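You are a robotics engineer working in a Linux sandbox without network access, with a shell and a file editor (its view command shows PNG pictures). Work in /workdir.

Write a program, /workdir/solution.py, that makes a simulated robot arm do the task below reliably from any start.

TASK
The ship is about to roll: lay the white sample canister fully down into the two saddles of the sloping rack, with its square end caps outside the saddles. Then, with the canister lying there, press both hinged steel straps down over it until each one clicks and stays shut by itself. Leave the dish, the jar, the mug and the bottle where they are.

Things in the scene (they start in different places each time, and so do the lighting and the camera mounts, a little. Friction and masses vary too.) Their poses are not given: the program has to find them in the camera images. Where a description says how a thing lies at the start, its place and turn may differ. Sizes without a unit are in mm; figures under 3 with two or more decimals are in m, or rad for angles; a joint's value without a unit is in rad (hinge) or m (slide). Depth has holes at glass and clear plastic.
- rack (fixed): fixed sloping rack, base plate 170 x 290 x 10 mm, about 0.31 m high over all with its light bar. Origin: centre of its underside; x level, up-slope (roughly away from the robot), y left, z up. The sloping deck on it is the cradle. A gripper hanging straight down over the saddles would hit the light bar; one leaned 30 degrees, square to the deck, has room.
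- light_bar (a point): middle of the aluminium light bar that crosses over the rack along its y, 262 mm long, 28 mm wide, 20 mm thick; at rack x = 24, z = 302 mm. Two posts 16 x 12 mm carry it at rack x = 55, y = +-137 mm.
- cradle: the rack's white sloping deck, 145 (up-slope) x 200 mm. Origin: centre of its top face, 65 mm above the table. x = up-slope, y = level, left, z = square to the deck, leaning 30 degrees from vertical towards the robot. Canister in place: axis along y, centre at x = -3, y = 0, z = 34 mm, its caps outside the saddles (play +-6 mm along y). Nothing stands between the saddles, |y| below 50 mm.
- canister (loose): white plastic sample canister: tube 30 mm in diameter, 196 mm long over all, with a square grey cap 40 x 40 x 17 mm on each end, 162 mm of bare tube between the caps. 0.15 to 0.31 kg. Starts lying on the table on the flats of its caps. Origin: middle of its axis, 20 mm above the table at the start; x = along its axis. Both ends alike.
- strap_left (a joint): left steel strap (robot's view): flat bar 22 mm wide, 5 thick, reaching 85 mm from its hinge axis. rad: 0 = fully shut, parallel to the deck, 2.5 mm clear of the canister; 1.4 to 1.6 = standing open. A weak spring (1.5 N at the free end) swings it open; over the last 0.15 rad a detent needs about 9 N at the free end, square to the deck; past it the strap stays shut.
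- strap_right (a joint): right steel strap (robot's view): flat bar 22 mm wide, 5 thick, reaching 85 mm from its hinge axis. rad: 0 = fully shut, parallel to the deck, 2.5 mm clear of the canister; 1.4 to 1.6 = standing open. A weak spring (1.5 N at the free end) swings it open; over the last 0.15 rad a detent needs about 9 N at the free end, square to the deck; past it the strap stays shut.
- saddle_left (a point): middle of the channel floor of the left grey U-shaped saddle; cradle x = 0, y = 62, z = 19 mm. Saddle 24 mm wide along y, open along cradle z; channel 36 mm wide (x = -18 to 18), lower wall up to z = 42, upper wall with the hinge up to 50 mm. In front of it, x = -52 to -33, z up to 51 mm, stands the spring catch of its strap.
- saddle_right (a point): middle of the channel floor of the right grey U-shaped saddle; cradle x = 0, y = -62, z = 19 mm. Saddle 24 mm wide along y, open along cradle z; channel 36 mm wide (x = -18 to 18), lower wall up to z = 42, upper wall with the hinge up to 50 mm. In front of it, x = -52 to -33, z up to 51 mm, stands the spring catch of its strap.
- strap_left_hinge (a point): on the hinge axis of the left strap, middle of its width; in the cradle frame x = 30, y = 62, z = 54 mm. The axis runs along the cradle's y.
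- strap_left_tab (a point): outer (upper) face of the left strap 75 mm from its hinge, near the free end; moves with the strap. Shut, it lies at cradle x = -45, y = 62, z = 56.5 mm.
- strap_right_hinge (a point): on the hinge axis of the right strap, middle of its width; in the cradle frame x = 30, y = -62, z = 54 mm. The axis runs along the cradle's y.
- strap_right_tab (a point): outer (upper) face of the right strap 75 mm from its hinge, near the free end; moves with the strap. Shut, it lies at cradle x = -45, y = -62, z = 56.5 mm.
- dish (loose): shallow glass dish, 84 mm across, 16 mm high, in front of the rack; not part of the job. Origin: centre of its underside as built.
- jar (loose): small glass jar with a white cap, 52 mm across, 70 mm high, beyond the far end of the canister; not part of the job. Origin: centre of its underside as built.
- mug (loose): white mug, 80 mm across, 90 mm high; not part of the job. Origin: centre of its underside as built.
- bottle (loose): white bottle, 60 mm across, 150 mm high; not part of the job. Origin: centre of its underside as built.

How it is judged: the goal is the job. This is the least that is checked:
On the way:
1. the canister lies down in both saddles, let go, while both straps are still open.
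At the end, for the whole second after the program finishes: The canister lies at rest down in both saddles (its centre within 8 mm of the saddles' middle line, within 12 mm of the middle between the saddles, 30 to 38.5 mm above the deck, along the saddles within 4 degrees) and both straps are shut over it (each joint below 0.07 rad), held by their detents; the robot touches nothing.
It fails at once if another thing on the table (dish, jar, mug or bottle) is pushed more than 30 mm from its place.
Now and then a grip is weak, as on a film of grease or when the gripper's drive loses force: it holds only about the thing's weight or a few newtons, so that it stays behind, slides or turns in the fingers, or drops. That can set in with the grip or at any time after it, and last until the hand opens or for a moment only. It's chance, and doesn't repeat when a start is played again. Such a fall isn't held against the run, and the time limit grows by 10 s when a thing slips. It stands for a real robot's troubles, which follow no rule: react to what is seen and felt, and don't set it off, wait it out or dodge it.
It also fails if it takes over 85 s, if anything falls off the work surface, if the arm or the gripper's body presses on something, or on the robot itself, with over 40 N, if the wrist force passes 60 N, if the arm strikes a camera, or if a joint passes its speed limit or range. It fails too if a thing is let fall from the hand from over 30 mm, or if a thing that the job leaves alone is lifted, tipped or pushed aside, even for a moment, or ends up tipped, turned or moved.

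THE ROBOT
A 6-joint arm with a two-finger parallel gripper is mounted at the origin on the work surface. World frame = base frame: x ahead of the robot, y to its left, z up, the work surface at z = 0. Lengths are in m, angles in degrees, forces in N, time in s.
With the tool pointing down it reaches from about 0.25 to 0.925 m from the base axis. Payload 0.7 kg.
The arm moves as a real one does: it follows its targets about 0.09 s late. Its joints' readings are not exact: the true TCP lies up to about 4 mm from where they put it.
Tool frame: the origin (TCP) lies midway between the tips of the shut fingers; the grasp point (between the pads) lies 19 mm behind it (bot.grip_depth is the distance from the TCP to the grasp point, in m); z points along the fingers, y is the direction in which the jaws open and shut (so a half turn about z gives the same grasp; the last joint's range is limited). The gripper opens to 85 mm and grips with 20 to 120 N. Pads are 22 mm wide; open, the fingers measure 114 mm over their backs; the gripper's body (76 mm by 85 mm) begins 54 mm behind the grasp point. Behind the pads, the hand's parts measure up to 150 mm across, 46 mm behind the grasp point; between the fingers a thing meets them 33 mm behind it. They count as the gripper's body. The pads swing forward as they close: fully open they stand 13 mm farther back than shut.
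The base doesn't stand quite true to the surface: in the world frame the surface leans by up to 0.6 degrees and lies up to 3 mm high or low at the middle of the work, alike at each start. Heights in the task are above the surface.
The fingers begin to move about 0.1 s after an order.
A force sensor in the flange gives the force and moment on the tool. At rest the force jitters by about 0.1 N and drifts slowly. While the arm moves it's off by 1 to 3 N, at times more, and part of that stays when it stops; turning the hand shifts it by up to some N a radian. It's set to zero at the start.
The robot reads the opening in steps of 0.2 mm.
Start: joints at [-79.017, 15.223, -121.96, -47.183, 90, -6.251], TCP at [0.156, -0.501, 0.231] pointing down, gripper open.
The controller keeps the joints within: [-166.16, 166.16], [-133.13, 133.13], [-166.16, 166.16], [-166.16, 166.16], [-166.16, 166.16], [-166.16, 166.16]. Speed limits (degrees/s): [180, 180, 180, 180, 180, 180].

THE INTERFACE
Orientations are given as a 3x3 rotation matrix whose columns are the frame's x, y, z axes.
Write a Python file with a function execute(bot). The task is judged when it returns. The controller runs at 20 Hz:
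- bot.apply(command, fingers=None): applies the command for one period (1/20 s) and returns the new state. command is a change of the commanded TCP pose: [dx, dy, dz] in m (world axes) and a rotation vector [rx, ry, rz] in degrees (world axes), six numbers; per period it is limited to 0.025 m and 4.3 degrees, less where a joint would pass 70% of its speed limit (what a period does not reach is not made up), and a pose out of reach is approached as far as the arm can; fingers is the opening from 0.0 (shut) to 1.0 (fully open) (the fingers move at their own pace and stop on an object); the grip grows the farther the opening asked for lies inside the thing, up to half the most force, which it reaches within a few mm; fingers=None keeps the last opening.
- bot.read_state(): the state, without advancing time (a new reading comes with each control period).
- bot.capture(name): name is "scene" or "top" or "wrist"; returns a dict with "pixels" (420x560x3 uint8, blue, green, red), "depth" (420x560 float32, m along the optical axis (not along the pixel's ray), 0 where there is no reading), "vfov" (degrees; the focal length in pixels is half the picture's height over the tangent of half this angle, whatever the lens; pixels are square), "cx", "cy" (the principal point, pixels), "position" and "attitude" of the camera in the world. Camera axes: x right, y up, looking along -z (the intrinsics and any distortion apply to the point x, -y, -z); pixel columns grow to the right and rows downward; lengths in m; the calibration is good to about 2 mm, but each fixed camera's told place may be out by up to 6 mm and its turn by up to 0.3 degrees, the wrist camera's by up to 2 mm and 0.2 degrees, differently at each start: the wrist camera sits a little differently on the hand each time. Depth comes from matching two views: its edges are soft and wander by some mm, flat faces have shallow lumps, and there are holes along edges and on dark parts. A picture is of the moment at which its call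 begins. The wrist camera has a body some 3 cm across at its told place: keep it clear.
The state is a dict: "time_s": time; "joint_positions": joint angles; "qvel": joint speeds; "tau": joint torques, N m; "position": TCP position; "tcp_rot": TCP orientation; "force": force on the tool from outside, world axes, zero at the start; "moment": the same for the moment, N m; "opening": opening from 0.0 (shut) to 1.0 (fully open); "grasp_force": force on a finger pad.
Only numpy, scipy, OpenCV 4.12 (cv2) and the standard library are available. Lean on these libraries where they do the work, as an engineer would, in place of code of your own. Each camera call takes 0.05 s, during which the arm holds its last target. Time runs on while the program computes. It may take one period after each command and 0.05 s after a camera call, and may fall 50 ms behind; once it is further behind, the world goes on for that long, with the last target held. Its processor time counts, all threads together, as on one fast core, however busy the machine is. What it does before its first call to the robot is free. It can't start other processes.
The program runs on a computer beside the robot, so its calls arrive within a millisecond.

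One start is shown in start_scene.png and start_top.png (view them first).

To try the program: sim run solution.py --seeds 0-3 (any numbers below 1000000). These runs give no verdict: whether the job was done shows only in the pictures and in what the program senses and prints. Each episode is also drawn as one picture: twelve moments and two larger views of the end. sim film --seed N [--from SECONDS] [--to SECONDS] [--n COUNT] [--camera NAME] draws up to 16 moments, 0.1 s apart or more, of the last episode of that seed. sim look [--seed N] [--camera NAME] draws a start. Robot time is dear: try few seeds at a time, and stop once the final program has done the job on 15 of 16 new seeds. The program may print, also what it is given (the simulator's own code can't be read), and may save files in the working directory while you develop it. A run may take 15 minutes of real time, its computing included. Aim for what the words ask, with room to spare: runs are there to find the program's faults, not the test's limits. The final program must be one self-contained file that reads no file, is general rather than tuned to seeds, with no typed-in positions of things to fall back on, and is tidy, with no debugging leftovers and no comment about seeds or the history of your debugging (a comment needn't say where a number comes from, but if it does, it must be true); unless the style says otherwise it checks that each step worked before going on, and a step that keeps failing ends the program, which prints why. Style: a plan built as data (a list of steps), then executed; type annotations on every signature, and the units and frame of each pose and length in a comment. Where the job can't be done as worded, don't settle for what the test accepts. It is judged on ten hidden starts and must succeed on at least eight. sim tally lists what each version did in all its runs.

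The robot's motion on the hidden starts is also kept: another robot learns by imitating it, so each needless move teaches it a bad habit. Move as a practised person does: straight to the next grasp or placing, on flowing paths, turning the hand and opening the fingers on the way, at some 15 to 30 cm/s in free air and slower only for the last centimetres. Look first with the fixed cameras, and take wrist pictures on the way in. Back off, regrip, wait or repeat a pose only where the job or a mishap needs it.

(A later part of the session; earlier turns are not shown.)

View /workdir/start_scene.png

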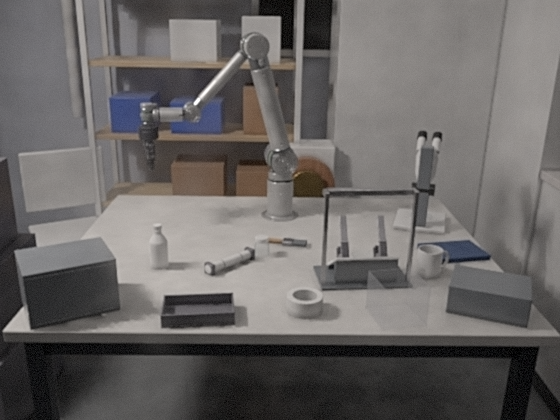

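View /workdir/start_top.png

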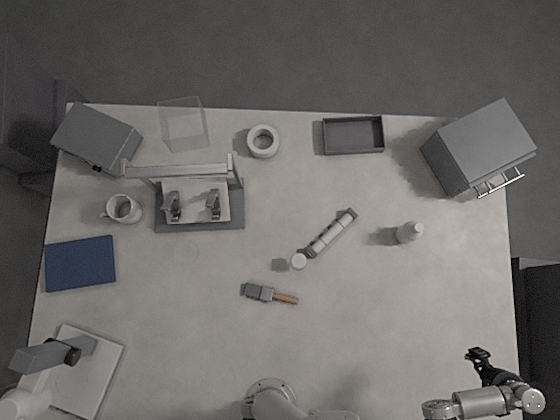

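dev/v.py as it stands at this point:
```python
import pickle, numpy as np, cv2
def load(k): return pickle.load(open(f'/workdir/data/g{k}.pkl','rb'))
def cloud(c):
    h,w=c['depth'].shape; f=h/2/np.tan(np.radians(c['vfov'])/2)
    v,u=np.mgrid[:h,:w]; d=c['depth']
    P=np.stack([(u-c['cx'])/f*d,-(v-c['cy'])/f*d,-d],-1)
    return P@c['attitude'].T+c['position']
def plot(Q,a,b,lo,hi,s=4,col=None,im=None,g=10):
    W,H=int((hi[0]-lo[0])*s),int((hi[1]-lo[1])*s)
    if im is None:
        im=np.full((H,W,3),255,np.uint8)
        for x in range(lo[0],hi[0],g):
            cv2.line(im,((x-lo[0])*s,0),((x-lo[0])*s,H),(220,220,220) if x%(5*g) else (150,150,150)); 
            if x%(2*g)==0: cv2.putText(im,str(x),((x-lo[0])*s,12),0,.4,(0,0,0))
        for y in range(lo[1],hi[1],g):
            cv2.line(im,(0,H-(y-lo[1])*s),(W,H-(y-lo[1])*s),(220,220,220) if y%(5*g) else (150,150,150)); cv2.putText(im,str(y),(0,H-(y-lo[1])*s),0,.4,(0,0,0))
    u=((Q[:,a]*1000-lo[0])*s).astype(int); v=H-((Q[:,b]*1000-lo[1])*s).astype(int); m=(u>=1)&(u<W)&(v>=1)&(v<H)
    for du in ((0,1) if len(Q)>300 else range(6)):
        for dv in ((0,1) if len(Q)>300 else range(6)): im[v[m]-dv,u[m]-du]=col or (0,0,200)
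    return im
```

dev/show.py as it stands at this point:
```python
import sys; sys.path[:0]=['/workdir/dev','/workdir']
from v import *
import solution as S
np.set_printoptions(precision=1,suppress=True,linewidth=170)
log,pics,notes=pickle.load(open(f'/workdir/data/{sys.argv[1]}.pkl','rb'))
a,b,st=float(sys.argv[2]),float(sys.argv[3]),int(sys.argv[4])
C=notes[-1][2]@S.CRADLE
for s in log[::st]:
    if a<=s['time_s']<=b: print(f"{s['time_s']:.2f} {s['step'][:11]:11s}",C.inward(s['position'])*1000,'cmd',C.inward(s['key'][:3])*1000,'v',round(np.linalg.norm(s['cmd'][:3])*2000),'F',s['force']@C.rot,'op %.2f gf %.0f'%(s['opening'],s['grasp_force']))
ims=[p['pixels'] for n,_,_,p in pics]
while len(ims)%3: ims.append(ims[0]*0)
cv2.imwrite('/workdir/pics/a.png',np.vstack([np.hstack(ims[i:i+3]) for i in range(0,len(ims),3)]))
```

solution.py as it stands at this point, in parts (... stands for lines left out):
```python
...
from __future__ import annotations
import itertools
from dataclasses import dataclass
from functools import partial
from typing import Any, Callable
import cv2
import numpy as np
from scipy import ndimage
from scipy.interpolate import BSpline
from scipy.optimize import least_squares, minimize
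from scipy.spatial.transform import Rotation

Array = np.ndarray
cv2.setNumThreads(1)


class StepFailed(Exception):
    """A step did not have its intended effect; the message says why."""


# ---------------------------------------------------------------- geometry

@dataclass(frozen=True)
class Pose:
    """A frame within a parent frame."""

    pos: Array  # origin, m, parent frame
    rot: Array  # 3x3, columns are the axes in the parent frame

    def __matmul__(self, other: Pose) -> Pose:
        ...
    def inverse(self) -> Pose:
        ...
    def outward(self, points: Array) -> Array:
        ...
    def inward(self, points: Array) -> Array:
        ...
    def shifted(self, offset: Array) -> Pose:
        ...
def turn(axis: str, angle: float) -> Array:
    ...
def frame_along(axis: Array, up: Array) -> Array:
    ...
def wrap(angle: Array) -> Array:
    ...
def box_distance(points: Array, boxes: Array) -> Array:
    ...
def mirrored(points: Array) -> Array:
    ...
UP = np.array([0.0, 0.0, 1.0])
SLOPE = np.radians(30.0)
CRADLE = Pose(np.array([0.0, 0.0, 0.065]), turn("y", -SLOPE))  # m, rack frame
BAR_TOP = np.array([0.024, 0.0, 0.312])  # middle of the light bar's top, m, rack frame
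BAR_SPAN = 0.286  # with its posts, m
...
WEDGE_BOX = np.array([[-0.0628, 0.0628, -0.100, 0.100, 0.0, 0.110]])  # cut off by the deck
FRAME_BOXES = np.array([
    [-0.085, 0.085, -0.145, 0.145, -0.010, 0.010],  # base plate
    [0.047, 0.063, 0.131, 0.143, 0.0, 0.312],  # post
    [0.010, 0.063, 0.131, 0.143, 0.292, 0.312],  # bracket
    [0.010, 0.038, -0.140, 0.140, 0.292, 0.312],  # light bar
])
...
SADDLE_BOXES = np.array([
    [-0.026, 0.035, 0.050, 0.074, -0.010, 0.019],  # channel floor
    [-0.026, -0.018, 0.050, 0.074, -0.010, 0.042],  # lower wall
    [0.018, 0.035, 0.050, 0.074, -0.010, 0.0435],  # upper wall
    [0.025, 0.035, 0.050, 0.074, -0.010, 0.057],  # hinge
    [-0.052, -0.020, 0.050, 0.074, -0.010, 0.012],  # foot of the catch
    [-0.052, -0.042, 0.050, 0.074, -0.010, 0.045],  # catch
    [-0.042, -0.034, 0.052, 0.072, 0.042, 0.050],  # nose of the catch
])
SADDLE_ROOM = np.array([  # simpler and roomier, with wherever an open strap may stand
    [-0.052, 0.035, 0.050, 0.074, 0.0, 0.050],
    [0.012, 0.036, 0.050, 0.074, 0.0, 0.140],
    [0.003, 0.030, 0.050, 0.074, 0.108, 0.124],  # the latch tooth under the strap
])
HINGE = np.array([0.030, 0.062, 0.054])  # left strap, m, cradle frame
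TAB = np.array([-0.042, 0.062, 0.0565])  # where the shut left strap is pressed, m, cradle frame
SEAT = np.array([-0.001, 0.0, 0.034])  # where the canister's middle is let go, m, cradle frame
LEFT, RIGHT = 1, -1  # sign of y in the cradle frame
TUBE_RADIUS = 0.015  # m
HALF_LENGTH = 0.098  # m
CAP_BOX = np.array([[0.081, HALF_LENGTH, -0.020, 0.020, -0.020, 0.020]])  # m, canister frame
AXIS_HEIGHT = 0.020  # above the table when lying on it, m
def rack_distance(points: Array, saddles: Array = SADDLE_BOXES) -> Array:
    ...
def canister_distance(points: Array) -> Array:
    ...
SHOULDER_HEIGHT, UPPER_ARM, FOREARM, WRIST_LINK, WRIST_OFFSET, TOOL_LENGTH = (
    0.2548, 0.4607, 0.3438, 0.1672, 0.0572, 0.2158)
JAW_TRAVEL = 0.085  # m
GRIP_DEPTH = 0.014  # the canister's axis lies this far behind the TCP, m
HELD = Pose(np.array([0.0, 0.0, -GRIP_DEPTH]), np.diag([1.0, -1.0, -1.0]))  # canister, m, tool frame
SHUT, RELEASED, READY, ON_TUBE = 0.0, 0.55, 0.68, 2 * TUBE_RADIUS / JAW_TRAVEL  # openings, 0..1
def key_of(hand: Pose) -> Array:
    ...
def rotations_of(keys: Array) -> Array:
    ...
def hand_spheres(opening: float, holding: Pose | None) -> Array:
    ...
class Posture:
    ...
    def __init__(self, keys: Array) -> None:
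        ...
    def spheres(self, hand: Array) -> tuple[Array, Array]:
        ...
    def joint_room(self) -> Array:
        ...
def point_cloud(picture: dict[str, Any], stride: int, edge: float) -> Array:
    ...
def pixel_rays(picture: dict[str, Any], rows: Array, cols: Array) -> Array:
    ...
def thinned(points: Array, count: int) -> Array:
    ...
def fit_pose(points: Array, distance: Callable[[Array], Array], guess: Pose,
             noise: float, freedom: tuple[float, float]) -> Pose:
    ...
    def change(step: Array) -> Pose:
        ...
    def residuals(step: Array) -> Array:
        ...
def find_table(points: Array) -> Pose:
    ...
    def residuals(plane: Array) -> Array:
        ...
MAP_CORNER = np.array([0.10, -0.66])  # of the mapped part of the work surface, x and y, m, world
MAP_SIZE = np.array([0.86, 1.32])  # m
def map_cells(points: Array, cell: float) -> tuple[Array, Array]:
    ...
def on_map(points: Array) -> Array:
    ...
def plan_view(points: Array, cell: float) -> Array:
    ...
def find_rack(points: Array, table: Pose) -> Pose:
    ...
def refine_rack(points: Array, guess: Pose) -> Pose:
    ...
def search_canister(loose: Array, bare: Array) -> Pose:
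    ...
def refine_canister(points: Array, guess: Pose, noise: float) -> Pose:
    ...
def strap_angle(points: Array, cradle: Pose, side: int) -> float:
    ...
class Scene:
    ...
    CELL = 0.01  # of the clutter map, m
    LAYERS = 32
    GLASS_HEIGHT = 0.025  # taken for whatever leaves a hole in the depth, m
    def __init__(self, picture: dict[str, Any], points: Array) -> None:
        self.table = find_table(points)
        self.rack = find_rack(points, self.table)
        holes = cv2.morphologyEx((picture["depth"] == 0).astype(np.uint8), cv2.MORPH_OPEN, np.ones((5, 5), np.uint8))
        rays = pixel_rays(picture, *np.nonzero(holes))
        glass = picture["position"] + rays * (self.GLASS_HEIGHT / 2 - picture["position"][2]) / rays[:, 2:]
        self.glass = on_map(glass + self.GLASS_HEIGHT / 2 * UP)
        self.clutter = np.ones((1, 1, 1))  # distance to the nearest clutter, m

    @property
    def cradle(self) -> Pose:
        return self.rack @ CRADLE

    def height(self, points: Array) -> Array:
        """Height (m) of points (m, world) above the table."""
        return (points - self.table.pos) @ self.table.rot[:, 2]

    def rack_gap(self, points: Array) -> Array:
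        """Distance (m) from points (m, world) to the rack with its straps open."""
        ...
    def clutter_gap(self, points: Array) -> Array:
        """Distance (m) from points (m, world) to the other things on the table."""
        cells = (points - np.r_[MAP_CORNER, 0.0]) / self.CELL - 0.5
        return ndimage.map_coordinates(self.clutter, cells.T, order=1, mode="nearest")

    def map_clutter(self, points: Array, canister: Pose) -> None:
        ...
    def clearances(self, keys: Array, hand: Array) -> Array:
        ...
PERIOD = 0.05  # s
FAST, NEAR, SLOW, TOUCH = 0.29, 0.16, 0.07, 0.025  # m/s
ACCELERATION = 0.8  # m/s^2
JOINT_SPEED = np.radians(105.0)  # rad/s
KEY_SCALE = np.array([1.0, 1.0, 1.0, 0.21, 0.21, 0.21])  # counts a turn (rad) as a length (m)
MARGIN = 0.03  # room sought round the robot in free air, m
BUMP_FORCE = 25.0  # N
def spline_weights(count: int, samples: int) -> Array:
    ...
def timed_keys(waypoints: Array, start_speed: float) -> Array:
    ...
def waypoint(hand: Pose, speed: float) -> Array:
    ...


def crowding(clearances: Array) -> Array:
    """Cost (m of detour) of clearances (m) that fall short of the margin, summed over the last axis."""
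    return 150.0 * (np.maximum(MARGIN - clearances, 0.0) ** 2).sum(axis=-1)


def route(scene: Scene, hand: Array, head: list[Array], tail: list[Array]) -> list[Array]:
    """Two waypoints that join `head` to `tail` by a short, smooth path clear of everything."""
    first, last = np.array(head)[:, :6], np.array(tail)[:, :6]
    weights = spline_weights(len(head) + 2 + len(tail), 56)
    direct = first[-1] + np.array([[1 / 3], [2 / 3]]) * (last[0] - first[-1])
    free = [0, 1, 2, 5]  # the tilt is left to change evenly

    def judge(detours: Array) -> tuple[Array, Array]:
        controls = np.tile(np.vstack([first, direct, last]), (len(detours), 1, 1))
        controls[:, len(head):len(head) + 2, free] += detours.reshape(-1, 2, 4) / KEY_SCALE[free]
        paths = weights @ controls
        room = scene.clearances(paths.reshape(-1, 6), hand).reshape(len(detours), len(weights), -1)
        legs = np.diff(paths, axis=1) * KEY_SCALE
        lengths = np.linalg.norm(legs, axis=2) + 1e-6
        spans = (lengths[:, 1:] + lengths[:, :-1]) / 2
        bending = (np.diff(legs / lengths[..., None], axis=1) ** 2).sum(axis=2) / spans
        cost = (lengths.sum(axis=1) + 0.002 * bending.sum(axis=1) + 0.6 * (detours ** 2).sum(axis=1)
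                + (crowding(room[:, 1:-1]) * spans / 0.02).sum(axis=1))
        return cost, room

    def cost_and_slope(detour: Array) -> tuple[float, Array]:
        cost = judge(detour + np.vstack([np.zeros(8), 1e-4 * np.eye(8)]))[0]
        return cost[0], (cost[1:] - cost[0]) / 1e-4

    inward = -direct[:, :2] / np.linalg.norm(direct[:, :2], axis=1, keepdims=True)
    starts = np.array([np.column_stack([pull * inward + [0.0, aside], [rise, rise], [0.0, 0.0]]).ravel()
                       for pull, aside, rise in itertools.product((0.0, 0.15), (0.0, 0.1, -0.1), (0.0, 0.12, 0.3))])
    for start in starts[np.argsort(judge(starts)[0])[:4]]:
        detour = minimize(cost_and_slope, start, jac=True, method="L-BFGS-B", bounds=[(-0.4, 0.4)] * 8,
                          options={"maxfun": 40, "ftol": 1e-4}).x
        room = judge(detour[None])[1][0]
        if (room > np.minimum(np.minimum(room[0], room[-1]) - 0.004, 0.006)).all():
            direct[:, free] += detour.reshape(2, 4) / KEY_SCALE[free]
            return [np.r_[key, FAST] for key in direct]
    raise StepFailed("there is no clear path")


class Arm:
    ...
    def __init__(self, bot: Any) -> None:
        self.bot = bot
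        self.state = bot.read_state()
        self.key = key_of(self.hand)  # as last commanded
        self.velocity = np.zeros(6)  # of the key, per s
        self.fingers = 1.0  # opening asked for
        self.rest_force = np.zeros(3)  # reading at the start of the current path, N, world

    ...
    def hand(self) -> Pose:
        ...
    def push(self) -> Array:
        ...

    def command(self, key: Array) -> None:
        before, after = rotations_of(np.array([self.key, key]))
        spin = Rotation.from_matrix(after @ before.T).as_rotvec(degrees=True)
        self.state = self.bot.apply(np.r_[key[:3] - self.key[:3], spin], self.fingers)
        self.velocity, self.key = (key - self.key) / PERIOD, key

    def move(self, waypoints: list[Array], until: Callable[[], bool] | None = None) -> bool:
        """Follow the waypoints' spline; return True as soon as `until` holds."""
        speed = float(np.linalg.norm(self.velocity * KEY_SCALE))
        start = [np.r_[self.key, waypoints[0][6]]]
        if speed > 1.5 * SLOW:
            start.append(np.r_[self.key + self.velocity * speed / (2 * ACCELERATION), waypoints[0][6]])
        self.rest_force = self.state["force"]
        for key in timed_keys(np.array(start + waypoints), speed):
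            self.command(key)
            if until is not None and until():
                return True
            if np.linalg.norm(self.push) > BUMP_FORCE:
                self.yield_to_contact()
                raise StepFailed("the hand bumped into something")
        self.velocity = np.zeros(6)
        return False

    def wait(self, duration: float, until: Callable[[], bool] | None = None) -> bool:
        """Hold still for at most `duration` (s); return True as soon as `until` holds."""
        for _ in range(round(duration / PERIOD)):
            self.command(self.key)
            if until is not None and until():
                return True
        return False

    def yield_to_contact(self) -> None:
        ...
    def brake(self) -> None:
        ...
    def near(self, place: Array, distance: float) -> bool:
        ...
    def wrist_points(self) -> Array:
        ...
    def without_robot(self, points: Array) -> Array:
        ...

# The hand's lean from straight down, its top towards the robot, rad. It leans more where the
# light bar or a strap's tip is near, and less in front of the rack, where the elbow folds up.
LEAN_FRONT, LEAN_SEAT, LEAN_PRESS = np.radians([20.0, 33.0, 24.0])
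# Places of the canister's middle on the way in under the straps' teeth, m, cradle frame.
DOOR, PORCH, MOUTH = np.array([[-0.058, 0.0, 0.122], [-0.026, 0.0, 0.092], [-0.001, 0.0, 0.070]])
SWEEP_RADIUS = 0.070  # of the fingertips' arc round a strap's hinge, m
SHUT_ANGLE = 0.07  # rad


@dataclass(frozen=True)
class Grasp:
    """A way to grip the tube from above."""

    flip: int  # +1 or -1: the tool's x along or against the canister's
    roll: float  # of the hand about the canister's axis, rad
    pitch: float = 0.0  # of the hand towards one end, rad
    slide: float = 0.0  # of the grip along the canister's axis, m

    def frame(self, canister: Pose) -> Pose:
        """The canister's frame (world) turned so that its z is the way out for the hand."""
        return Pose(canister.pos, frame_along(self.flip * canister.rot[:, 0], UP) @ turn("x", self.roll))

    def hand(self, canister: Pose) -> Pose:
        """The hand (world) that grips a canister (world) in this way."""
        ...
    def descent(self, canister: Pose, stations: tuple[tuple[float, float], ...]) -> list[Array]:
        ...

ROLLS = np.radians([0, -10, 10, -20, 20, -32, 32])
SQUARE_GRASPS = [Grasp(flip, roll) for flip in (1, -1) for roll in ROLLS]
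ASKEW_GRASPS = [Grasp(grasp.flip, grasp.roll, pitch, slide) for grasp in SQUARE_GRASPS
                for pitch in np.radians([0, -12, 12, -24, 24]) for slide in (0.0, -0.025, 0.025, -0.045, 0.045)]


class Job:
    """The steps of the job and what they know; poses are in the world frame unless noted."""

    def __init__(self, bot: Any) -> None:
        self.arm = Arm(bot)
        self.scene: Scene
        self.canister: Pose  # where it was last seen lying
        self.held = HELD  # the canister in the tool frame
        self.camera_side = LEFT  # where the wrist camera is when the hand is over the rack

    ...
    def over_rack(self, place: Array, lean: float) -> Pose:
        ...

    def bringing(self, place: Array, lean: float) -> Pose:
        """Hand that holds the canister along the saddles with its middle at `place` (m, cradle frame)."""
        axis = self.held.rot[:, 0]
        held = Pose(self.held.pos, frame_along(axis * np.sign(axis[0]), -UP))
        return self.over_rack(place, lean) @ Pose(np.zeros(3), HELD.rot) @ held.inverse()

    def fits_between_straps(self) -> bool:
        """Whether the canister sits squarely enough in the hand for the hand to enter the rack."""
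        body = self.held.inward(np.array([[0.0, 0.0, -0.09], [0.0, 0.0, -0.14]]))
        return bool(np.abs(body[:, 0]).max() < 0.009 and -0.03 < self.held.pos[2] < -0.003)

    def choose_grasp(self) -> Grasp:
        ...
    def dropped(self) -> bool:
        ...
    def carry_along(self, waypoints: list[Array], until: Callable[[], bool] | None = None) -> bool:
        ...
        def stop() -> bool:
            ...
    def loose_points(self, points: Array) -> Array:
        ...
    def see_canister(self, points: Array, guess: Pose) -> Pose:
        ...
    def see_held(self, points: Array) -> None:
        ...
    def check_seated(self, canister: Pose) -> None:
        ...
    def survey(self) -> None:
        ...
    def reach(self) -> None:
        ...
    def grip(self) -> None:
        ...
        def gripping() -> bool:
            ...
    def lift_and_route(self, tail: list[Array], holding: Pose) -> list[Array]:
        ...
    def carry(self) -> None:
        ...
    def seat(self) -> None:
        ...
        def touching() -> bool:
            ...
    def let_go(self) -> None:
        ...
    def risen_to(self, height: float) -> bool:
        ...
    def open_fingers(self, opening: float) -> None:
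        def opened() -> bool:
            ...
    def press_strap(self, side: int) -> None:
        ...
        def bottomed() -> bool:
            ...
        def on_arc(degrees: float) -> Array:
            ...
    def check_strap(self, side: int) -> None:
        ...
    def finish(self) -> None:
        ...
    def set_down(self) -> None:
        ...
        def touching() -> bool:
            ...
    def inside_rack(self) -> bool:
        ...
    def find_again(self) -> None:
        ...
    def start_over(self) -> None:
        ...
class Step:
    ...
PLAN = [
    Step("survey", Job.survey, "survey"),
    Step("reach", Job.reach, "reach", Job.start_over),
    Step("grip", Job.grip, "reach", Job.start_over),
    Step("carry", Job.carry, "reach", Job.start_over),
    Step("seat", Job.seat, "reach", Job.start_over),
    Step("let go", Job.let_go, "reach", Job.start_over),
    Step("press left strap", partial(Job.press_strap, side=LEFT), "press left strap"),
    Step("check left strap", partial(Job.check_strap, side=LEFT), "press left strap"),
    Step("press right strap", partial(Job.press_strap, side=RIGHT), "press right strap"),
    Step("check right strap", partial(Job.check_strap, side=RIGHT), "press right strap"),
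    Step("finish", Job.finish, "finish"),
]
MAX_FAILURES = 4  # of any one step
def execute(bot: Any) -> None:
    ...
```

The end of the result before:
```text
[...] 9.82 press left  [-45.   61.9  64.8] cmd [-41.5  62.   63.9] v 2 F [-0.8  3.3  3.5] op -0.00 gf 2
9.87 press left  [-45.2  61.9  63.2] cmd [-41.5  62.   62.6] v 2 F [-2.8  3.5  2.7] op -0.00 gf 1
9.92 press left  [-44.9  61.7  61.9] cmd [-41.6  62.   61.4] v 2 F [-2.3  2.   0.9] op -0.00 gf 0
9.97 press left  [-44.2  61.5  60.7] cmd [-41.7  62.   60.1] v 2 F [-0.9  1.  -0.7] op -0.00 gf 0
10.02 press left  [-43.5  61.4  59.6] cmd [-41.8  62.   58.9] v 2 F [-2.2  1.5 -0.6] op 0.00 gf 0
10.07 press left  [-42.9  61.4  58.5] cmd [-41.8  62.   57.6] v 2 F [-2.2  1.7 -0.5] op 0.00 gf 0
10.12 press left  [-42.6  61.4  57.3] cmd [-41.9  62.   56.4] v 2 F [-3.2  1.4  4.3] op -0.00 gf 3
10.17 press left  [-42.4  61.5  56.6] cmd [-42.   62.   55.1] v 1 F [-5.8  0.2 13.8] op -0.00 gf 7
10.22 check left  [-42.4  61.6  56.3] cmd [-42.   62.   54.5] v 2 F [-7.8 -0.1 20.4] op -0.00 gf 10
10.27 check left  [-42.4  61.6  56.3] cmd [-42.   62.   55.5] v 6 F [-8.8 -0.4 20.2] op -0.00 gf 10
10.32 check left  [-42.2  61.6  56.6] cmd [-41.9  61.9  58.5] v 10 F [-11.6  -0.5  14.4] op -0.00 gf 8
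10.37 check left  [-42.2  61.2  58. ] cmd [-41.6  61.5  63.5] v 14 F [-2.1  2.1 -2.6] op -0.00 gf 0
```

```bash
cd /workdir; cat > dev/ed.py <<'E'
s=open('/workdir/solution.py').read()
def rep(a,b):
    global s
    assert s.count(a)==1,(s.count(a),a); s=s.replace(a,b)
def between(a,b,new):
    global s
    i=s.index(a); j=s.index(b,i) if b else len(s); s=s[:i]+new+s[j:]
def save(): open('/workdir/solution.py','w').write(s)
E
python3 - <<'E'
import sys; sys.path.insert(0,'dev')
from ed import *
rep('''the message says why."""

''','''the message says why."""


class NewGripNeeded(StepFailed):
    """The job can only go on with a new grip on the canister."""

''')
rep("""        self.clutter = np.ones((1, 1, 1))  # distance to the nearest clutter, m
""","""        self.clutter = np.ones((1, 1, 1))  # distance to the nearest clutter, m
        self.top_error: Array | None = None  # to be added to what the top camera sees, m, world
""")
rep("""    def height(self, points""","""    def align(self, top_error: Array) -> None:
        \"\"\"Shift the scene, once, by the top camera's error (m, world) as the wrist camera shows it.\"\"\"
        if self.top_error is None:
            self.top_error = top_error
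            self.table, self.rack = self.table.shifted(top_error), self.rack.shifted(top_error)
            self.map_origin += top_error

    def height(self, points""")
rep("        self.top_error: Array","        self.map_origin = np.r_[MAP_CORNER, 0.0]  # of the clutter map, m, world\n        self.top_error: Array")
rep("(points - np.r_[MAP_CORNER, 0.0]) / self.CELL","(points - self.map_origin) / self.CELL")
rep("room[-1]) - 0.004, 0.006)","room[-1]) - 0.004, 0.002)")
between("ROLLS = ","class Job:",'''GRASPS = [Grasp(flip, np.radians(roll), np.radians(pitch), slide) for flip, roll, pitch, slide in itertools.product(
    (1, -1), (0, -10, 10, -20, 20, -32, 32, -42, 42), (0, -12, 12, -24, 24), (0.0, -0.02, 0.02, -0.045, 0.045))]


''')
rep('''    def frame(self, canister''','''    def oddness(self) -> float:
        """Cost (m of detour) of this grasp; one that is askew has to be followed by a regrip."""
        askew = abs(self.pitch) + 6 * abs(self.slide)
        return 0.5 * (abs(self.roll) + askew) + (1.5 if askew else 0.0)

    def frame(self, canister''')
between("    def fits_between_straps",None,'''    def gripped_askew(self) -> bool:
        """Whether the canister sits too crookedly in the hand for the hand to fit between the straps."""
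        body = self.held.inward(np.array([[0.0, 0.0, -0.09], [0.0, 0.0, -0.14]]))
        return bool(np.abs(body[:, 0]).max() > 0.009 or not -0.03 < self.held.pos[2] < -0.003)

    def ranked_grasps(self) -> list[Grasp]:
        """The grasps that are clear, the roomiest with the least turning first."""
        stations = tuple((distance, NEAR) for distance in (0.0, 0.04, 0.08, 0.12))
        keys = np.array([grasp.descent(self.canister, stations) for grasp in GRASPS])[..., :6]
        room = self.scene.clearances(keys.reshape(-1, 6), hand_spheres(READY, None)).reshape(len(GRASPS), -1)
        yaws = keys[:, 0, 5]
        turning = np.abs(yaws - self.arm.key[5]) + 1.5 * np.abs(np.abs(yaws - self.scene.rack_yaw) - np.pi / 2)
        cost = crowding(room) + 0.1 * turning + [grasp.oddness() for grasp in GRASPS]
        return [GRASPS[index] for index in np.argsort(cost) if room[index].min() > 0.002]

    def way_to_canister(self) -> tuple[Grasp, list[Array]]:
        """The best grasp that can be reached, and the waypoints to it."""
        arm = self.arm
        for grasp in self.ranked_grasps()[:6]:
            descent = grasp.descent(self.canister, ((0.15, FAST), (0.08, NEAR), (0.0, NEAR)))
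            if arm.near(self.canister.pos, 0.19):
                return grasp, grasp.descent(self.canister, ((LOOK_DISTANCE, NEAR),))
            detour = route(self.scene, hand_spheres(READY, None), [arm.key], descent)
            if detour is not None:
                return grasp, detour + descent
        raise NewGripNeeded("the hand has no room to grip the canister")

    def way_with_canister(self, tail: list[Array]) -> list[Array]:
        """Waypoints that lift the canister off whatever it lies on and lead into `tail`."""
        arm, lift = self.arm, []
        if self.low():
            out = frame_along((arm.hand @ self.held).rot[:, 0], -arm.hand.rot[:, 2])[:, 2]
            rise = np.r_[(0.05 if self.in_rack() else 0.12) * out, 0.0, 0.0, 0.0]
            lift = [np.r_[arm.key + 0.4 * rise, NEAR], np.r_[arm.key + rise, FAST]]
        detour = route(self.scene, hand_spheres(ON_TUBE, self.held), [np.r_[arm.key, NEAR]] + lift, tail)
        if detour is None:
            raise StepFailed("there is no clear path for the canister")
        return lift + detour + tail

    # Sensing.

    def in_rack(self) -> bool:
        """Whether the TCP is down between the straps."""
        local = self.scene.cradle.inward(self.arm.hand.pos)
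        return bool(abs(local[0]) < 0.06 and abs(local[1]) < 0.08 and local[2] < 0.07)

    def low(self) -> bool:
        """Whether the TCP is near the table or down in the rack."""
        return bool(self.scene.height(self.arm.hand.pos) < 0.07) or self.in_rack()

    def risen_to(self, height: float) -> bool:
        """Whether the TCP is over `height` (m) above the deck."""
        return bool(self.scene.cradle.inward(self.arm.hand.pos)[2] > height)

    def pressing(self, direction: Array, force: float) -> bool:
        """Whether the tool is pushed along a unit vector (world) by over `force` (N)."""
        return bool(self.arm.push @ direction > force)

    def holding(self) -> bool:
        return self.arm.fingers == SHUT and self.arm.state["opening"] > ON_TUBE - 0.1

    def unseated(self) -> bool:
        return not self.seated

    def see_canister(self, points: Array, guess: Pose) -> Pose:
        """The canister near `guess`, from wrist camera points (m, world)."""
        points = thinned(points[np.linalg.norm(points - guess.pos, axis=1) < 0.135], 6000)
        points = points[self.scene.height(points) > 0.014]
        return refine_canister(points[rack_distance(self.scene.rack.inward(points)) > 0.004], guess, 0.001)

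    def see_held(self, points: Array) -> None:
        """Measure how the canister sits in the hand, from wrist camera points (m, world)."""
        self.held = self.arm.hand.inverse() @ self.see_canister(points, self.arm.hand @ self.held)

    def in_saddles(self, canister: Pose) -> bool:
        """Whether a canister lies down in both saddles with its caps outside them."""
        local = self.scene.cradle.inverse() @ canister
        return bool((np.abs(local.pos - SEAT) < [0.006, 0.009, 0.0035]).all()
                    and abs(local.rot[1, 0]) > np.cos(np.radians(3.0)))

    # Moves shared by the steps.

    def carry_along(self, waypoints: list[Array], *until: Callable[[], bool]) -> None:
        """Move as `Arm.move` does, but fail at once if the canister leaves the fingers."""
        def dropped() -> bool:
            return not self.holding()

        self.arm.move(waypoints, dropped, *until)
        if dropped():
            raise NewGripNeeded("the canister slipped out of the fingers")

    def open_fingers(self, opening: float) -> None:
        """Open to `opening` (0..1) and wait until the fingers are nearly there."""
        def opened() -> bool:
            return self.arm.state["opening"] > opening - 0.08

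        self.arm.fingers = opening
        if not self.arm.wait(1.0, opened):
            raise StepFailed("the fingers did not open")

    def back_off(self, distance: float) -> None:
        """Draw the hand back along its fingers by `distance` (m)."""
        self.arm.move([np.r_[self.arm.key[:3] - distance * self.arm.hand.rot[:, 2], self.arm.key[3:], NEAR]])

    # The steps.

    def survey(self) -> None:
        """Find the table, the rack, the canister and the clutter with the top camera."""
        picture = self.arm.bot.capture("top")
        points = self.arm.without_robot(on_map(point_cloud(picture, 1, 0.06)))
        self.scene = scene = Scene(picture, points)
        heights = scene.height(points)
        low = points[(heights > 0.012) & (heights < 0.052)]
        low = low[scene.rack_gap(low) > 0.008]
        guess = search_canister(low[scene.height(low) > 0.024], points[heights < 0.01])
        seen = refine_canister(low, guess, 0.003)
        lying = frame_along(np.cross(seen.rot[:, 1], scene.table.rot[:, 2]), scene.table.rot[:, 2])
        self.canister = Pose(seen.pos + (AXIS_HEIGHT - scene.height(seen.pos)) * UP, lying)
        scene.map_clutter(points, self.canister)

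    def reach(self) -> None:
        """Go to the canister, correcting the grasp by a wrist picture on the way down."""
        arm, expected = self.arm, self.canister
        grasp, waypoints = self.way_to_canister()
        arm.fingers = READY
        if len(waypoints) > 1:
            arm.move(waypoints, partial(arm.near, waypoints[-1][:3], LOOK_DISTANCE))
        else:
            arm.move(waypoints)
        self.canister = self.see_canister(arm.wrist_points(), expected)
        self.scene.align(self.canister.pos - expected.pos)
        self.held = grasp.hand(self.canister).inverse() @ self.canister
        arm.move(grasp.descent(self.canister, ((0.05, NEAR), (0.025, NEAR), (0.0, SLOW))))

    def grip(self) -> None:
        """Close the fingers on the tube and feel that they hold it firmly."""
        arm = self.arm

        def firm() -> bool:
            return arm.state["grasp_force"] > 30.0

        arm.fingers = SHUT
        gripped = arm.wait(0.7, firm)
        if abs(arm.state["opening"] - ON_TUBE) > 0.08:
            self.open_fingers(READY)
            raise NewGripNeeded("the fingers did not close on the tube")
        if not gripped:
            self.open_fingers(RELEASED)
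            raise StepFailed("the grip is weak")

    def carry(self) -> None:
        """Bring the canister before the saddles, measuring the rack and the grip on the way in."""
        arm = self.arm
        if self.gripped_askew():
            raise NewGripNeeded("the grip is too far askew for the rack")
        self.camera_side = LEFT if arm.key[5] > self.scene.rack_yaw else RIGHT
        tail = [waypoint(self.bringing(DOOR, LEAN_FRONT), NEAR), waypoint(self.bringing(PORCH, SLOPE), NEAR)]
        if self.in_rack():
            self.carry_along([waypoint(self.bringing(MOUTH + 0.01 * UP, LEAN_SEAT), SLOW), tail[1], tail[0]])
        else:
            self.carry_along(self.way_with_canister(tail), partial(arm.near, tail[-1][:3], 0.05))
        points = arm.wrist_points()
        self.see_held(points)
        if self.gripped_askew():
            raise NewGripNeeded("the canister has slid or turned in the fingers")
        self.scene.rack = refine_rack(points, self.scene.rack)

    def seat(self) -> None:
        """Lower the canister into the saddles until they carry it, and see that it is down."""
        arm, normal = self.arm, self.scene.cradle.rot[:, 2]
        snagged, touching = partial(self.pressing, normal, 9.0), partial(self.pressing, normal, 6.0)
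        way_in = [waypoint(self.bringing(place, lean), speed) for place, lean, speed in (
            (PORCH, SLOPE, NEAR), (MOUTH, LEAN_SEAT, 0.1), (SEAT + 0.02 * UP, LEAN_SEAT, SLOW), (SEAT, LEAN_SEAT, SLOW))]
        self.carry_along(way_in, snagged, partial(arm.near, way_in[-1][:3], 0.014))
        if not snagged():
            self.carry_along([waypoint(self.bringing(SEAT - 0.002 * UP, LEAN_SEAT), TOUCH)], touching)
        if touching():
            arm.yield_to_contact()
        self.see_held(arm.wrist_points())
        self.canister = arm.hand @ self.held
        if not self.in_saddles(self.canister):
            raise StepFailed("the canister did not go down into the saddles")

    def let_go(self) -> None:
        """Open the fingers and rise between the straps, checking that the canister stays seated."""
        self.open_fingers(RELEASED)
        rise = [waypoint(self.over_rack(np.array(place), LEAN_SEAT), NEAR)
                for place in ((SEAT[0], 0.0, 0.065), (0.01, 0.0, 0.11))]
        self.arm.move(rise, partial(self.risen_to, 0.06))
        self.canister = self.see_canister(self.arm.wrist_points(), self.canister)
        self.seated = self.in_saddles(self.canister)
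        if not self.seated:
            raise NewGripNeeded("the canister did not stay in the saddles")

    def press_strap(self, side: int) -> None:
        """Reach behind a strap with shut fingers, sweep it down and press it through its detent."""
        arm = self.arm
        hinge, tab = HINGE * [1, side, 1], TAB * [1, side, 1]

        def on_arc(degrees: float) -> Array:
            return hinge + SWEEP_RADIUS * np.array([-np.cos(np.radians(degrees)), 0.0, np.sin(np.radians(degrees))])

        stations = [  # TCP (m, cradle frame), lean (rad), speed (m/s)
            ((0.025, 0.0, 0.108), LEAN_SEAT, FAST),
            ((0.058, side * 0.015, 0.120), LEAN_SEAT, NEAR),
            ((0.060, side * 0.056, 0.122), LEAN_SEAT, NEAR),
            (on_arc(103), LEAN_SEAT, NEAR),
            (on_arc(80), LEAN_SEAT, NEAR),
            (on_arc(58), SLOPE, NEAR),
            (on_arc(36), LEAN_PRESS, NEAR),
            (tab + 0.022 * UP, LEAN_PRESS, SLOW),
            (tab, LEAN_PRESS, SLOW),
        ]
        if abs(self.scene.cradle.inward(arm.hand.pos)[1]) > 0.03 and self.open_straps == {side}:
            stations.insert(0, ((-0.03, 0.0, 0.105), SLOPE, NEAR))
        sweep = [waypoint(self.over_rack(np.array(place), lean), speed) for place, lean, speed in stations]
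        arm.fingers = SHUT
        arm.move(sweep, partial(arm.near, sweep[-1][:3], 0.018))
        bottomed = partial(self.pressing, self.scene.cradle.rot[:, 2], 15.0)
        arm.move([waypoint(self.over_rack(tab - 0.002 * UP, LEAN_PRESS), TOUCH)], bottomed)
        if bottomed():
            arm.yield_to_contact()

    def check_strap(self, side: int) -> None:
        """Lift off a strap and see that it stays shut by itself."""
        rise = [waypoint(self.over_rack(np.array(place), LEAN_PRESS), NEAR)
                for place in ((TAB[0], side * TAB[1], 0.085), (-0.025, side * 0.04, 0.115))]
        self.arm.move(rise, partial(self.risen_to, 0.085))
        angle = strap_angle(self.arm.wrist_points(), self.scene.cradle, side)
        if angle > SHUT_ANGLE:
            raise StepFailed(f"the strap stands open by {angle:.2f} rad")

    def finish(self) -> None:
        """Come to rest clear of the rack."""
        self.arm.brake()
        self.arm.wait(0.15)

    # The steps that lead to a new grip.

    def free_spot(self) -> Pose:
        """Where to lay the held canister: level, near by, and with room for it and for the hand."""
        scene, now = self.scene, self.arm.hand @ self.held
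        level = frame_along(now.rot[:, 0] * [1, 1, 0], UP)
        quarters = [turn("x", quarter * np.pi / 2) for quarter in range(4)]
        flat = level @ quarters[np.argmax([np.trace((level @ quarter).T @ now.rot) for quarter in quarters])]
        radius, bearing = np.meshgrid(np.arange(0.36, 0.75, 0.03), np.radians(np.arange(-45, 46, 3)))
        spots = np.stack([radius * np.cos(bearing), radius * np.sin(bearing), 0 * radius], axis=-1).reshape(-1, 3)
        spots[:, 2] = AXIS_HEIGHT - scene.height(spots)
        body = (spots[:, None] + np.linspace(-HALF_LENGTH, HALF_LENGTH, 7)[:, None] * level[:, 0]).reshape(-1, 3)
        room = [np.minimum(scene.rack_gap(body), scene.clutter_gap(body)).reshape(len(spots), -1) - 0.03]
        for hand in (Pose(now.pos, flat) @ self.held.inverse(), Pose(now.pos, level) @ HELD.inverse()):
            keys = np.tile(key_of(hand), (len(spots), 1))
            keys[:, :3] += spots - now.pos + 0.03 * UP
            room.append(scene.clearances(keys, hand_spheres(READY, None)))
        cost = np.linalg.norm(spots - now.pos, axis=1) + 10 * crowding(np.hstack(room))
        return Pose(spots[cost.argmin()], flat)

    def set_down(self) -> None:
        """Lay the held canister on the table and let go of it."""
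        laying = self.free_spot() @ self.held.inverse()
        touching = partial(self.pressing, UP, 8.0)
        tail = [waypoint(laying.shifted(height * UP), speed) for height, speed in ((0.09, NEAR), (0.0, SLOW))]
        self.carry_along(self.way_with_canister(tail), partial(self.arm.near, laying.pos, 0.016))
        self.carry_along([waypoint(laying.shifted(-0.006 * UP), TOUCH)], touching)
        self.arm.yield_to_contact()
        self.open_fingers(READY)

    def stand_back(self) -> None:
        """Open the hand and raise it enough to look; give a falling canister time to come to rest."""
        self.open_fingers(READY)
        if self.low():
            self.back_off(0.06 if self.in_rack() else 0.09)
        else:
            self.arm.wait(0.5)

    def find_again(self) -> None:
        """Find the canister wherever it has come to lie: it is the one thing not in the scene's map."""
        arm, scene = self.arm, self.scene
        close = arm.wrist_points()
        wide = point_cloud(arm.bot.capture("top"), 1, 0.06) + (0.0 if scene.top_error is None else scene.top_error)
        points = on_map(np.vstack([arm.without_robot(wide), thinned(close, 6000)]))
        heights = scene.height(points)
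        loose = points[(heights > 0.016) & (heights < 0.2)]
        loose = loose[(scene.clutter_gap(loose) > 0.012) & (rack_distance(scene.rack.inward(loose)) > 0.008)]
        loose = loose[box_distance(mirrored(scene.cradle.inward(loose)), SADDLE_ROOM[1:]) > 0.004]
        self.canister = refine_canister(loose, search_canister(loose, points[heights < 0.01]), 0.003)
        if np.linalg.norm(scene.cradle.inward(self.canister.pos) - SEAT) < 0.02:
            self.canister = self.see_canister(close, self.canister)
            self.seated = self.in_saddles(self.canister)

    def clear_view(self) -> None:
        """Move the arm up and aside, in case it hides the canister from the cameras."""
        arm = self.arm
        self.back_off(0.08)
        swing = -0.3 * np.sign(arm.key[1])  # about the base, rad
        goal = np.r_[turn("z", swing) @ np.r_[0.42 * arm.key[:2] / np.linalg.norm(arm.key[:2]), 0.3],
                     0.0, 0.0, arm.key[5], FAST]
        detour = route(self.scene, hand_spheres(READY, None), [arm.key], [goal])
        if detour is None:
            raise StepFailed("there is no clear path to a better view")
        arm.move(detour + [goal])


@dataclass(frozen=True)
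class Step:
    """One step of the plan."""

    name: str
    action: Callable[[Job], None]
    retry_from: str  # the step at which to resume if this one fails
    needed: Callable[[Job], bool] | None = None  # if given, the step is skipped unless this holds
    then: str | None = None  # the step that follows, if not the next in the list


PLAN = [
    Step("survey", Job.survey, retry_from="survey"),
    Step("reach", Job.reach, retry_from="stand back", needed=Job.unseated),
    Step("grip", Job.grip, retry_from="grip", needed=Job.unseated),
    Step("carry", Job.carry, retry_from="set down", needed=Job.unseated),
    Step("seat", Job.seat, retry_from="carry", needed=Job.unseated),
    Step("let go", Job.let_go, retry_from="stand back", needed=Job.unseated),
    Step("press left strap", partial(Job.press_strap, side=LEFT), retry_from="check left strap"),
    Step("check left strap", partial(Job.check_strap, side=LEFT), retry_from="press left strap"),
    Step("press right strap", partial(Job.press_strap, side=RIGHT), retry_from="check right strap"),
    Step("check right strap", partial(Job.check_strap, side=RIGHT), retry_from="press right strap"),
    Step("finish", Job.finish, retry_from="finish", then="done"),
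    # Reached only when a new grip is needed.
    Step("set down", Job.set_down, retry_from="set down", needed=Job.holding),
    Step("stand back", Job.stand_back, retry_from="stand back"),
    Step("find again", Job.find_again, retry_from="clear view", then="reach"),
    Step("clear view", Job.clear_view, retry_from="find again", then="find again"),
]
MAX_FAILURES = 4  # of any one step


def execute(bot: Any) -> None:
    """Run the plan; a step that keeps failing ends the program."""
    job = Job(bot)
    names = [step.name for step in PLAN] + ["done"]
    failures = dict.fromkeys(names, 0)
    index = 0
    while index < len(PLAN):
        step = PLAN[index]
        try:
            if step.needed is None or step.needed(job):
                step.action(job)
            index = index + 1 if step.then is None else names.index(step.then)
        except StepFailed as reason:
            job.arm.brake()
            failures[step.name] += 1
            print(f"{job.arm.state['time_s']:.1f} s: '{step.name}' failed: {reason}")
            if failures[step.name] >= MAX_FAILURES:
                print(f"Giving up: '{step.name}' keeps failing.")
                return
            index = names.index("set down" if isinstance(reason, NewGripNeeded) else step.retry_from)
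    print(f"{job.arm.state['time_s']:.1f} s: the canister is seated and both straps are shut.")
''')
rep("""        if abs(self.scene.cradle.inward(arm.hand.pos)[1]) > 0.03 and self.open_straps == {side}:
""","""        if side * self.scene.cradle.inward(arm.hand.pos)[1] > 0.02:  # first get out from over this strap
""")
rep("        self.camera_side = LEFT  # where","        self.seated = False  # whether it was seen lying in the saddles, let go\n        self.camera_side = LEFT  # where")
rep("SHUT_ANGLE = 0.07","LOOK_DISTANCE = 0.11  # from the grip, at which the wrist picture of the canister is taken, m\nSHUT_ANGLE = 0.07")
rep("""    def align(self""","""    @property
    def rack_yaw(self) -> float:
        \"\"\"Heading of the rack's x (rad, world).\"\"\"
        return float(np.arctan2(self.rack.rot[1, 0], self.rack.rot[0, 0]))

    def align(self""")
rep("tail: list[Array]) -> list[Array]:\n    \"\"\"Two waypoints that join `head` to `tail` by a short, smooth path clear of everything.","tail: list[Array]) -> list[Array] | None:\n    \"\"\"Two waypoints that join `head` to `tail` by a short, smooth, clear path, if one is found.")
rep("""    raise StepFailed("there is no clear path")""","    return None")
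rep("""until: Callable[[], bool] | None = None) -> bool:
        \"\"\"Follow the waypoints' spline; return True as soon as `until` holds.""","""*until: Callable[[], bool]) -> None:
        \"\"\"Follow the waypoints' spline; return, still moving, as soon as one of `until` holds.""")
rep("""            if until is not None and until():
                return True
            if np.linalg.norm(self.push)""","""            if any(condition() for condition in until):
                return
            if np.linalg.norm(self.push)""")
rep("""        self.velocity = np.zeros(6)
        return False
""","""        self.velocity = np.zeros(6)
""")
save()
E
cat > dev/plan_test.py <<'E'
import sys,time; sys.path[:0]=['/workdir/dev','/workdir']
from v import *
import solution as S, itertools
np.set_printoptions(precision=3,suppress=True,linewidth=170)
rng=np.random.default_rng(int(sys.argv[1])); st0=load(0)['state']
class Bot:
    def read_state(s): return st0
def disc(c,r,h):
    g=np.mgrid[-r:r:.005,-r:r:.005].reshape(2,-1).T; g=g[np.hypot(*g.T)<r]; return np.c_[g+c[:2],np.full(len(g),h)]
n=0; bad=0; ask=0; mins=[]
while n<60:
    sg=rng.choice([-1,1]); rack=S.Pose(np.array([rng.uniform(.48,.66),sg*rng.uniform(.07,.28),0]),S.turn('z',rng.uniform(-.26,.26)))
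    if np.hypot(*rack.pos[:2])<.51: continue
    can=S.Pose(np.array([rng.uniform(.5,.7),-sg*rng.uniform(0,.32),.02]),S.turn('z',rng.uniform(-np.pi,np.pi)))
    jar=can.outward(np.array([.138,rng.uniform(-.015,.015),0])); body=can.outward(np.linspace(-.1,.1,9)[:,None]*[1,0,0])
    L=rack.inward(np.vstack([body,jar])); 
    if np.hypot(*np.maximum(abs(L[:,:2])-[.085,.145],0).T).min()<.04: continue
    bot=np.array([rng.uniform(.52,.6),-.45,0]); mug=np.array([rng.uniform(.55,.62),.43,0])
    if min(np.linalg.norm(np.vstack([body,jar])[:,:2]-o[:2],axis=1).min() for o in (bot,mug))<.075: continue
    n+=1
    sc=S.Scene.__new__(S.Scene); sc.table=S.Pose(np.zeros(3),np.eye(3)); sc.rack=rack; sc.map_origin=np.r_[S.MAP_CORNER,0]; sc.glass=disc(rack.outward(np.array([-.15,.04,0])),.042,.025)
    sc.map_clutter(np.vstack([disc(jar,.026,.07),disc(bot,.03,.15),disc(mug,.04,.09),disc(np.array([.37,0]),.04,.022)]),can)
    j=S.Job(Bot()); j.scene=sc; j.canister=can; t=time.process_time()
    try:
        g,w=j.way_to_canister(); K=S.timed_keys(np.array([np.r_[j.arm.key,.29]]+w),0); R=sc.clearances(K,S.hand_spheres(S.READY,None))
        keep=[i for i in range(R.shape[1]) if i not in (6,7,8,11,12,13)]; m1=R[:,keep].min()
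        h=g.hand(can); j.held=h.inverse()@can; j.arm.key=w[-1][:6]; j.arm.state={'position':h.pos,'tcp_rot':h.rot}
        if j.gripped_askew():
            ask+=1; lay=j.free_spot()@j.held.inverse(); tail=[S.waypoint(lay.shifted(z*S.UP),.1) for z in (.09,0)]
        else:
            j.camera_side=1 if j.arm.key[5]>sc.rack_yaw else -1; tail=[S.waypoint(j.bringing(S.DOOR,S.LEAN_FRONT),.16),S.waypoint(j.bringing(S.PORCH,S.SLOPE),.16)]
        w=j.way_with_canister(tail); K2=S.timed_keys(np.array([np.r_[j.arm.key,.16]]+w),0); R=sc.clearances(K2,S.hand_spheres(S.ON_TUBE,j.held)); m2=R[12:-14].min()
        q3=0
        if not j.gripped_askew():
            q3=np.degrees(S.Posture(np.array([S.key_of(j.over_rack(np.array(p)*[1,s,1],l)) for s in (1,-1) for p,l in (((-.007,.062,.113),S.SLOPE),((-.027,.062,.095),S.LEAN_PRESS),((-.042,.062,.056),S.LEAN_PRESS),((-.03,.05,.108),S.LEAN_PRESS),((0,0,.06),S.LEAN_SEAT),((-.026,0,.08),S.SLOPE))])).joints[:,2].min())
        if min(m1,m2)<.016 or g.roll or g.oddness() or q3<-160 or len(K2)>80: print(rack.pos[:2],rack.inward(can.pos)[:2],'g',np.degrees([g.roll,g.pitch]),g.slide,'clear %.3f %.3f'%(m1,m2),'T',len(K)/20,len(K2)/20,'cpu %.2f'%(time.process_time()-t),'q3 %.0f'%q3)
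    except S.StepFailed as e: bad+=1; print('FAIL',e,rack.pos[:2],rack.inward(can.pos)[:2],can.rot[:2,0],g)
print(n,bad,ask)
E
export OMP_NUM_THREADS=1 OPENBLAS_NUM_THREADS=1; for i in 1 2 3; do python3 dev/plan_test.py $i > /tmp/p$i 2>&1 & done; wait; cat /tmp/p[123]
```

```text
[0.5   0.113] [ 0.087 -0.204] g [-10.   0.] 0.0 clear 0.008 0.027 T 3.2 3.15 cpu 0.24 q3 -160
[ 0.486 -0.16 ] [0.072 0.278] g [0. 0.] 0.0 clear 0.028 0.026 T 3.85 2.9 cpu 0.24 q3 -161
[ 0.529 -0.13 ] [0.236 0.29 ] g [-10.   0.] 0.0 clear 0.026 0.028 T 4.3 3.2 cpu 0.29 q3 -155
[0.652 0.146] [ 0.012 -0.188] g [10.  0.] 0.0 clear 0.012 0.027 T 3.45 2.85 cpu 0.19 q3 -133
60 0 0
60 0 0
[ 0.515 -0.115] [0.049 0.204] g [-10.   0.] 0.0 clear 0.003 0.027 T 3.85 3.05 cpu 0.27 q3 -158
[0.6  0.14] [ 0.12  -0.202] g [-10.   0.] 0.0 clear 0.025 0.026 T 3.45 3.0 cpu 0.22 q3 -142
[ 0.502 -0.121] [0.156 0.207] g [  0. -24.] 0.0 clear 0.020 0.022 T 3.95 1.9 cpu 0.32 q3 0
[0.593 0.125] [ 0.145 -0.156] g [-10.  12.] 0.0 clear 0.019 0.036 T 3.55 1.95 cpu 0.17 q3 0
60 0 2
```

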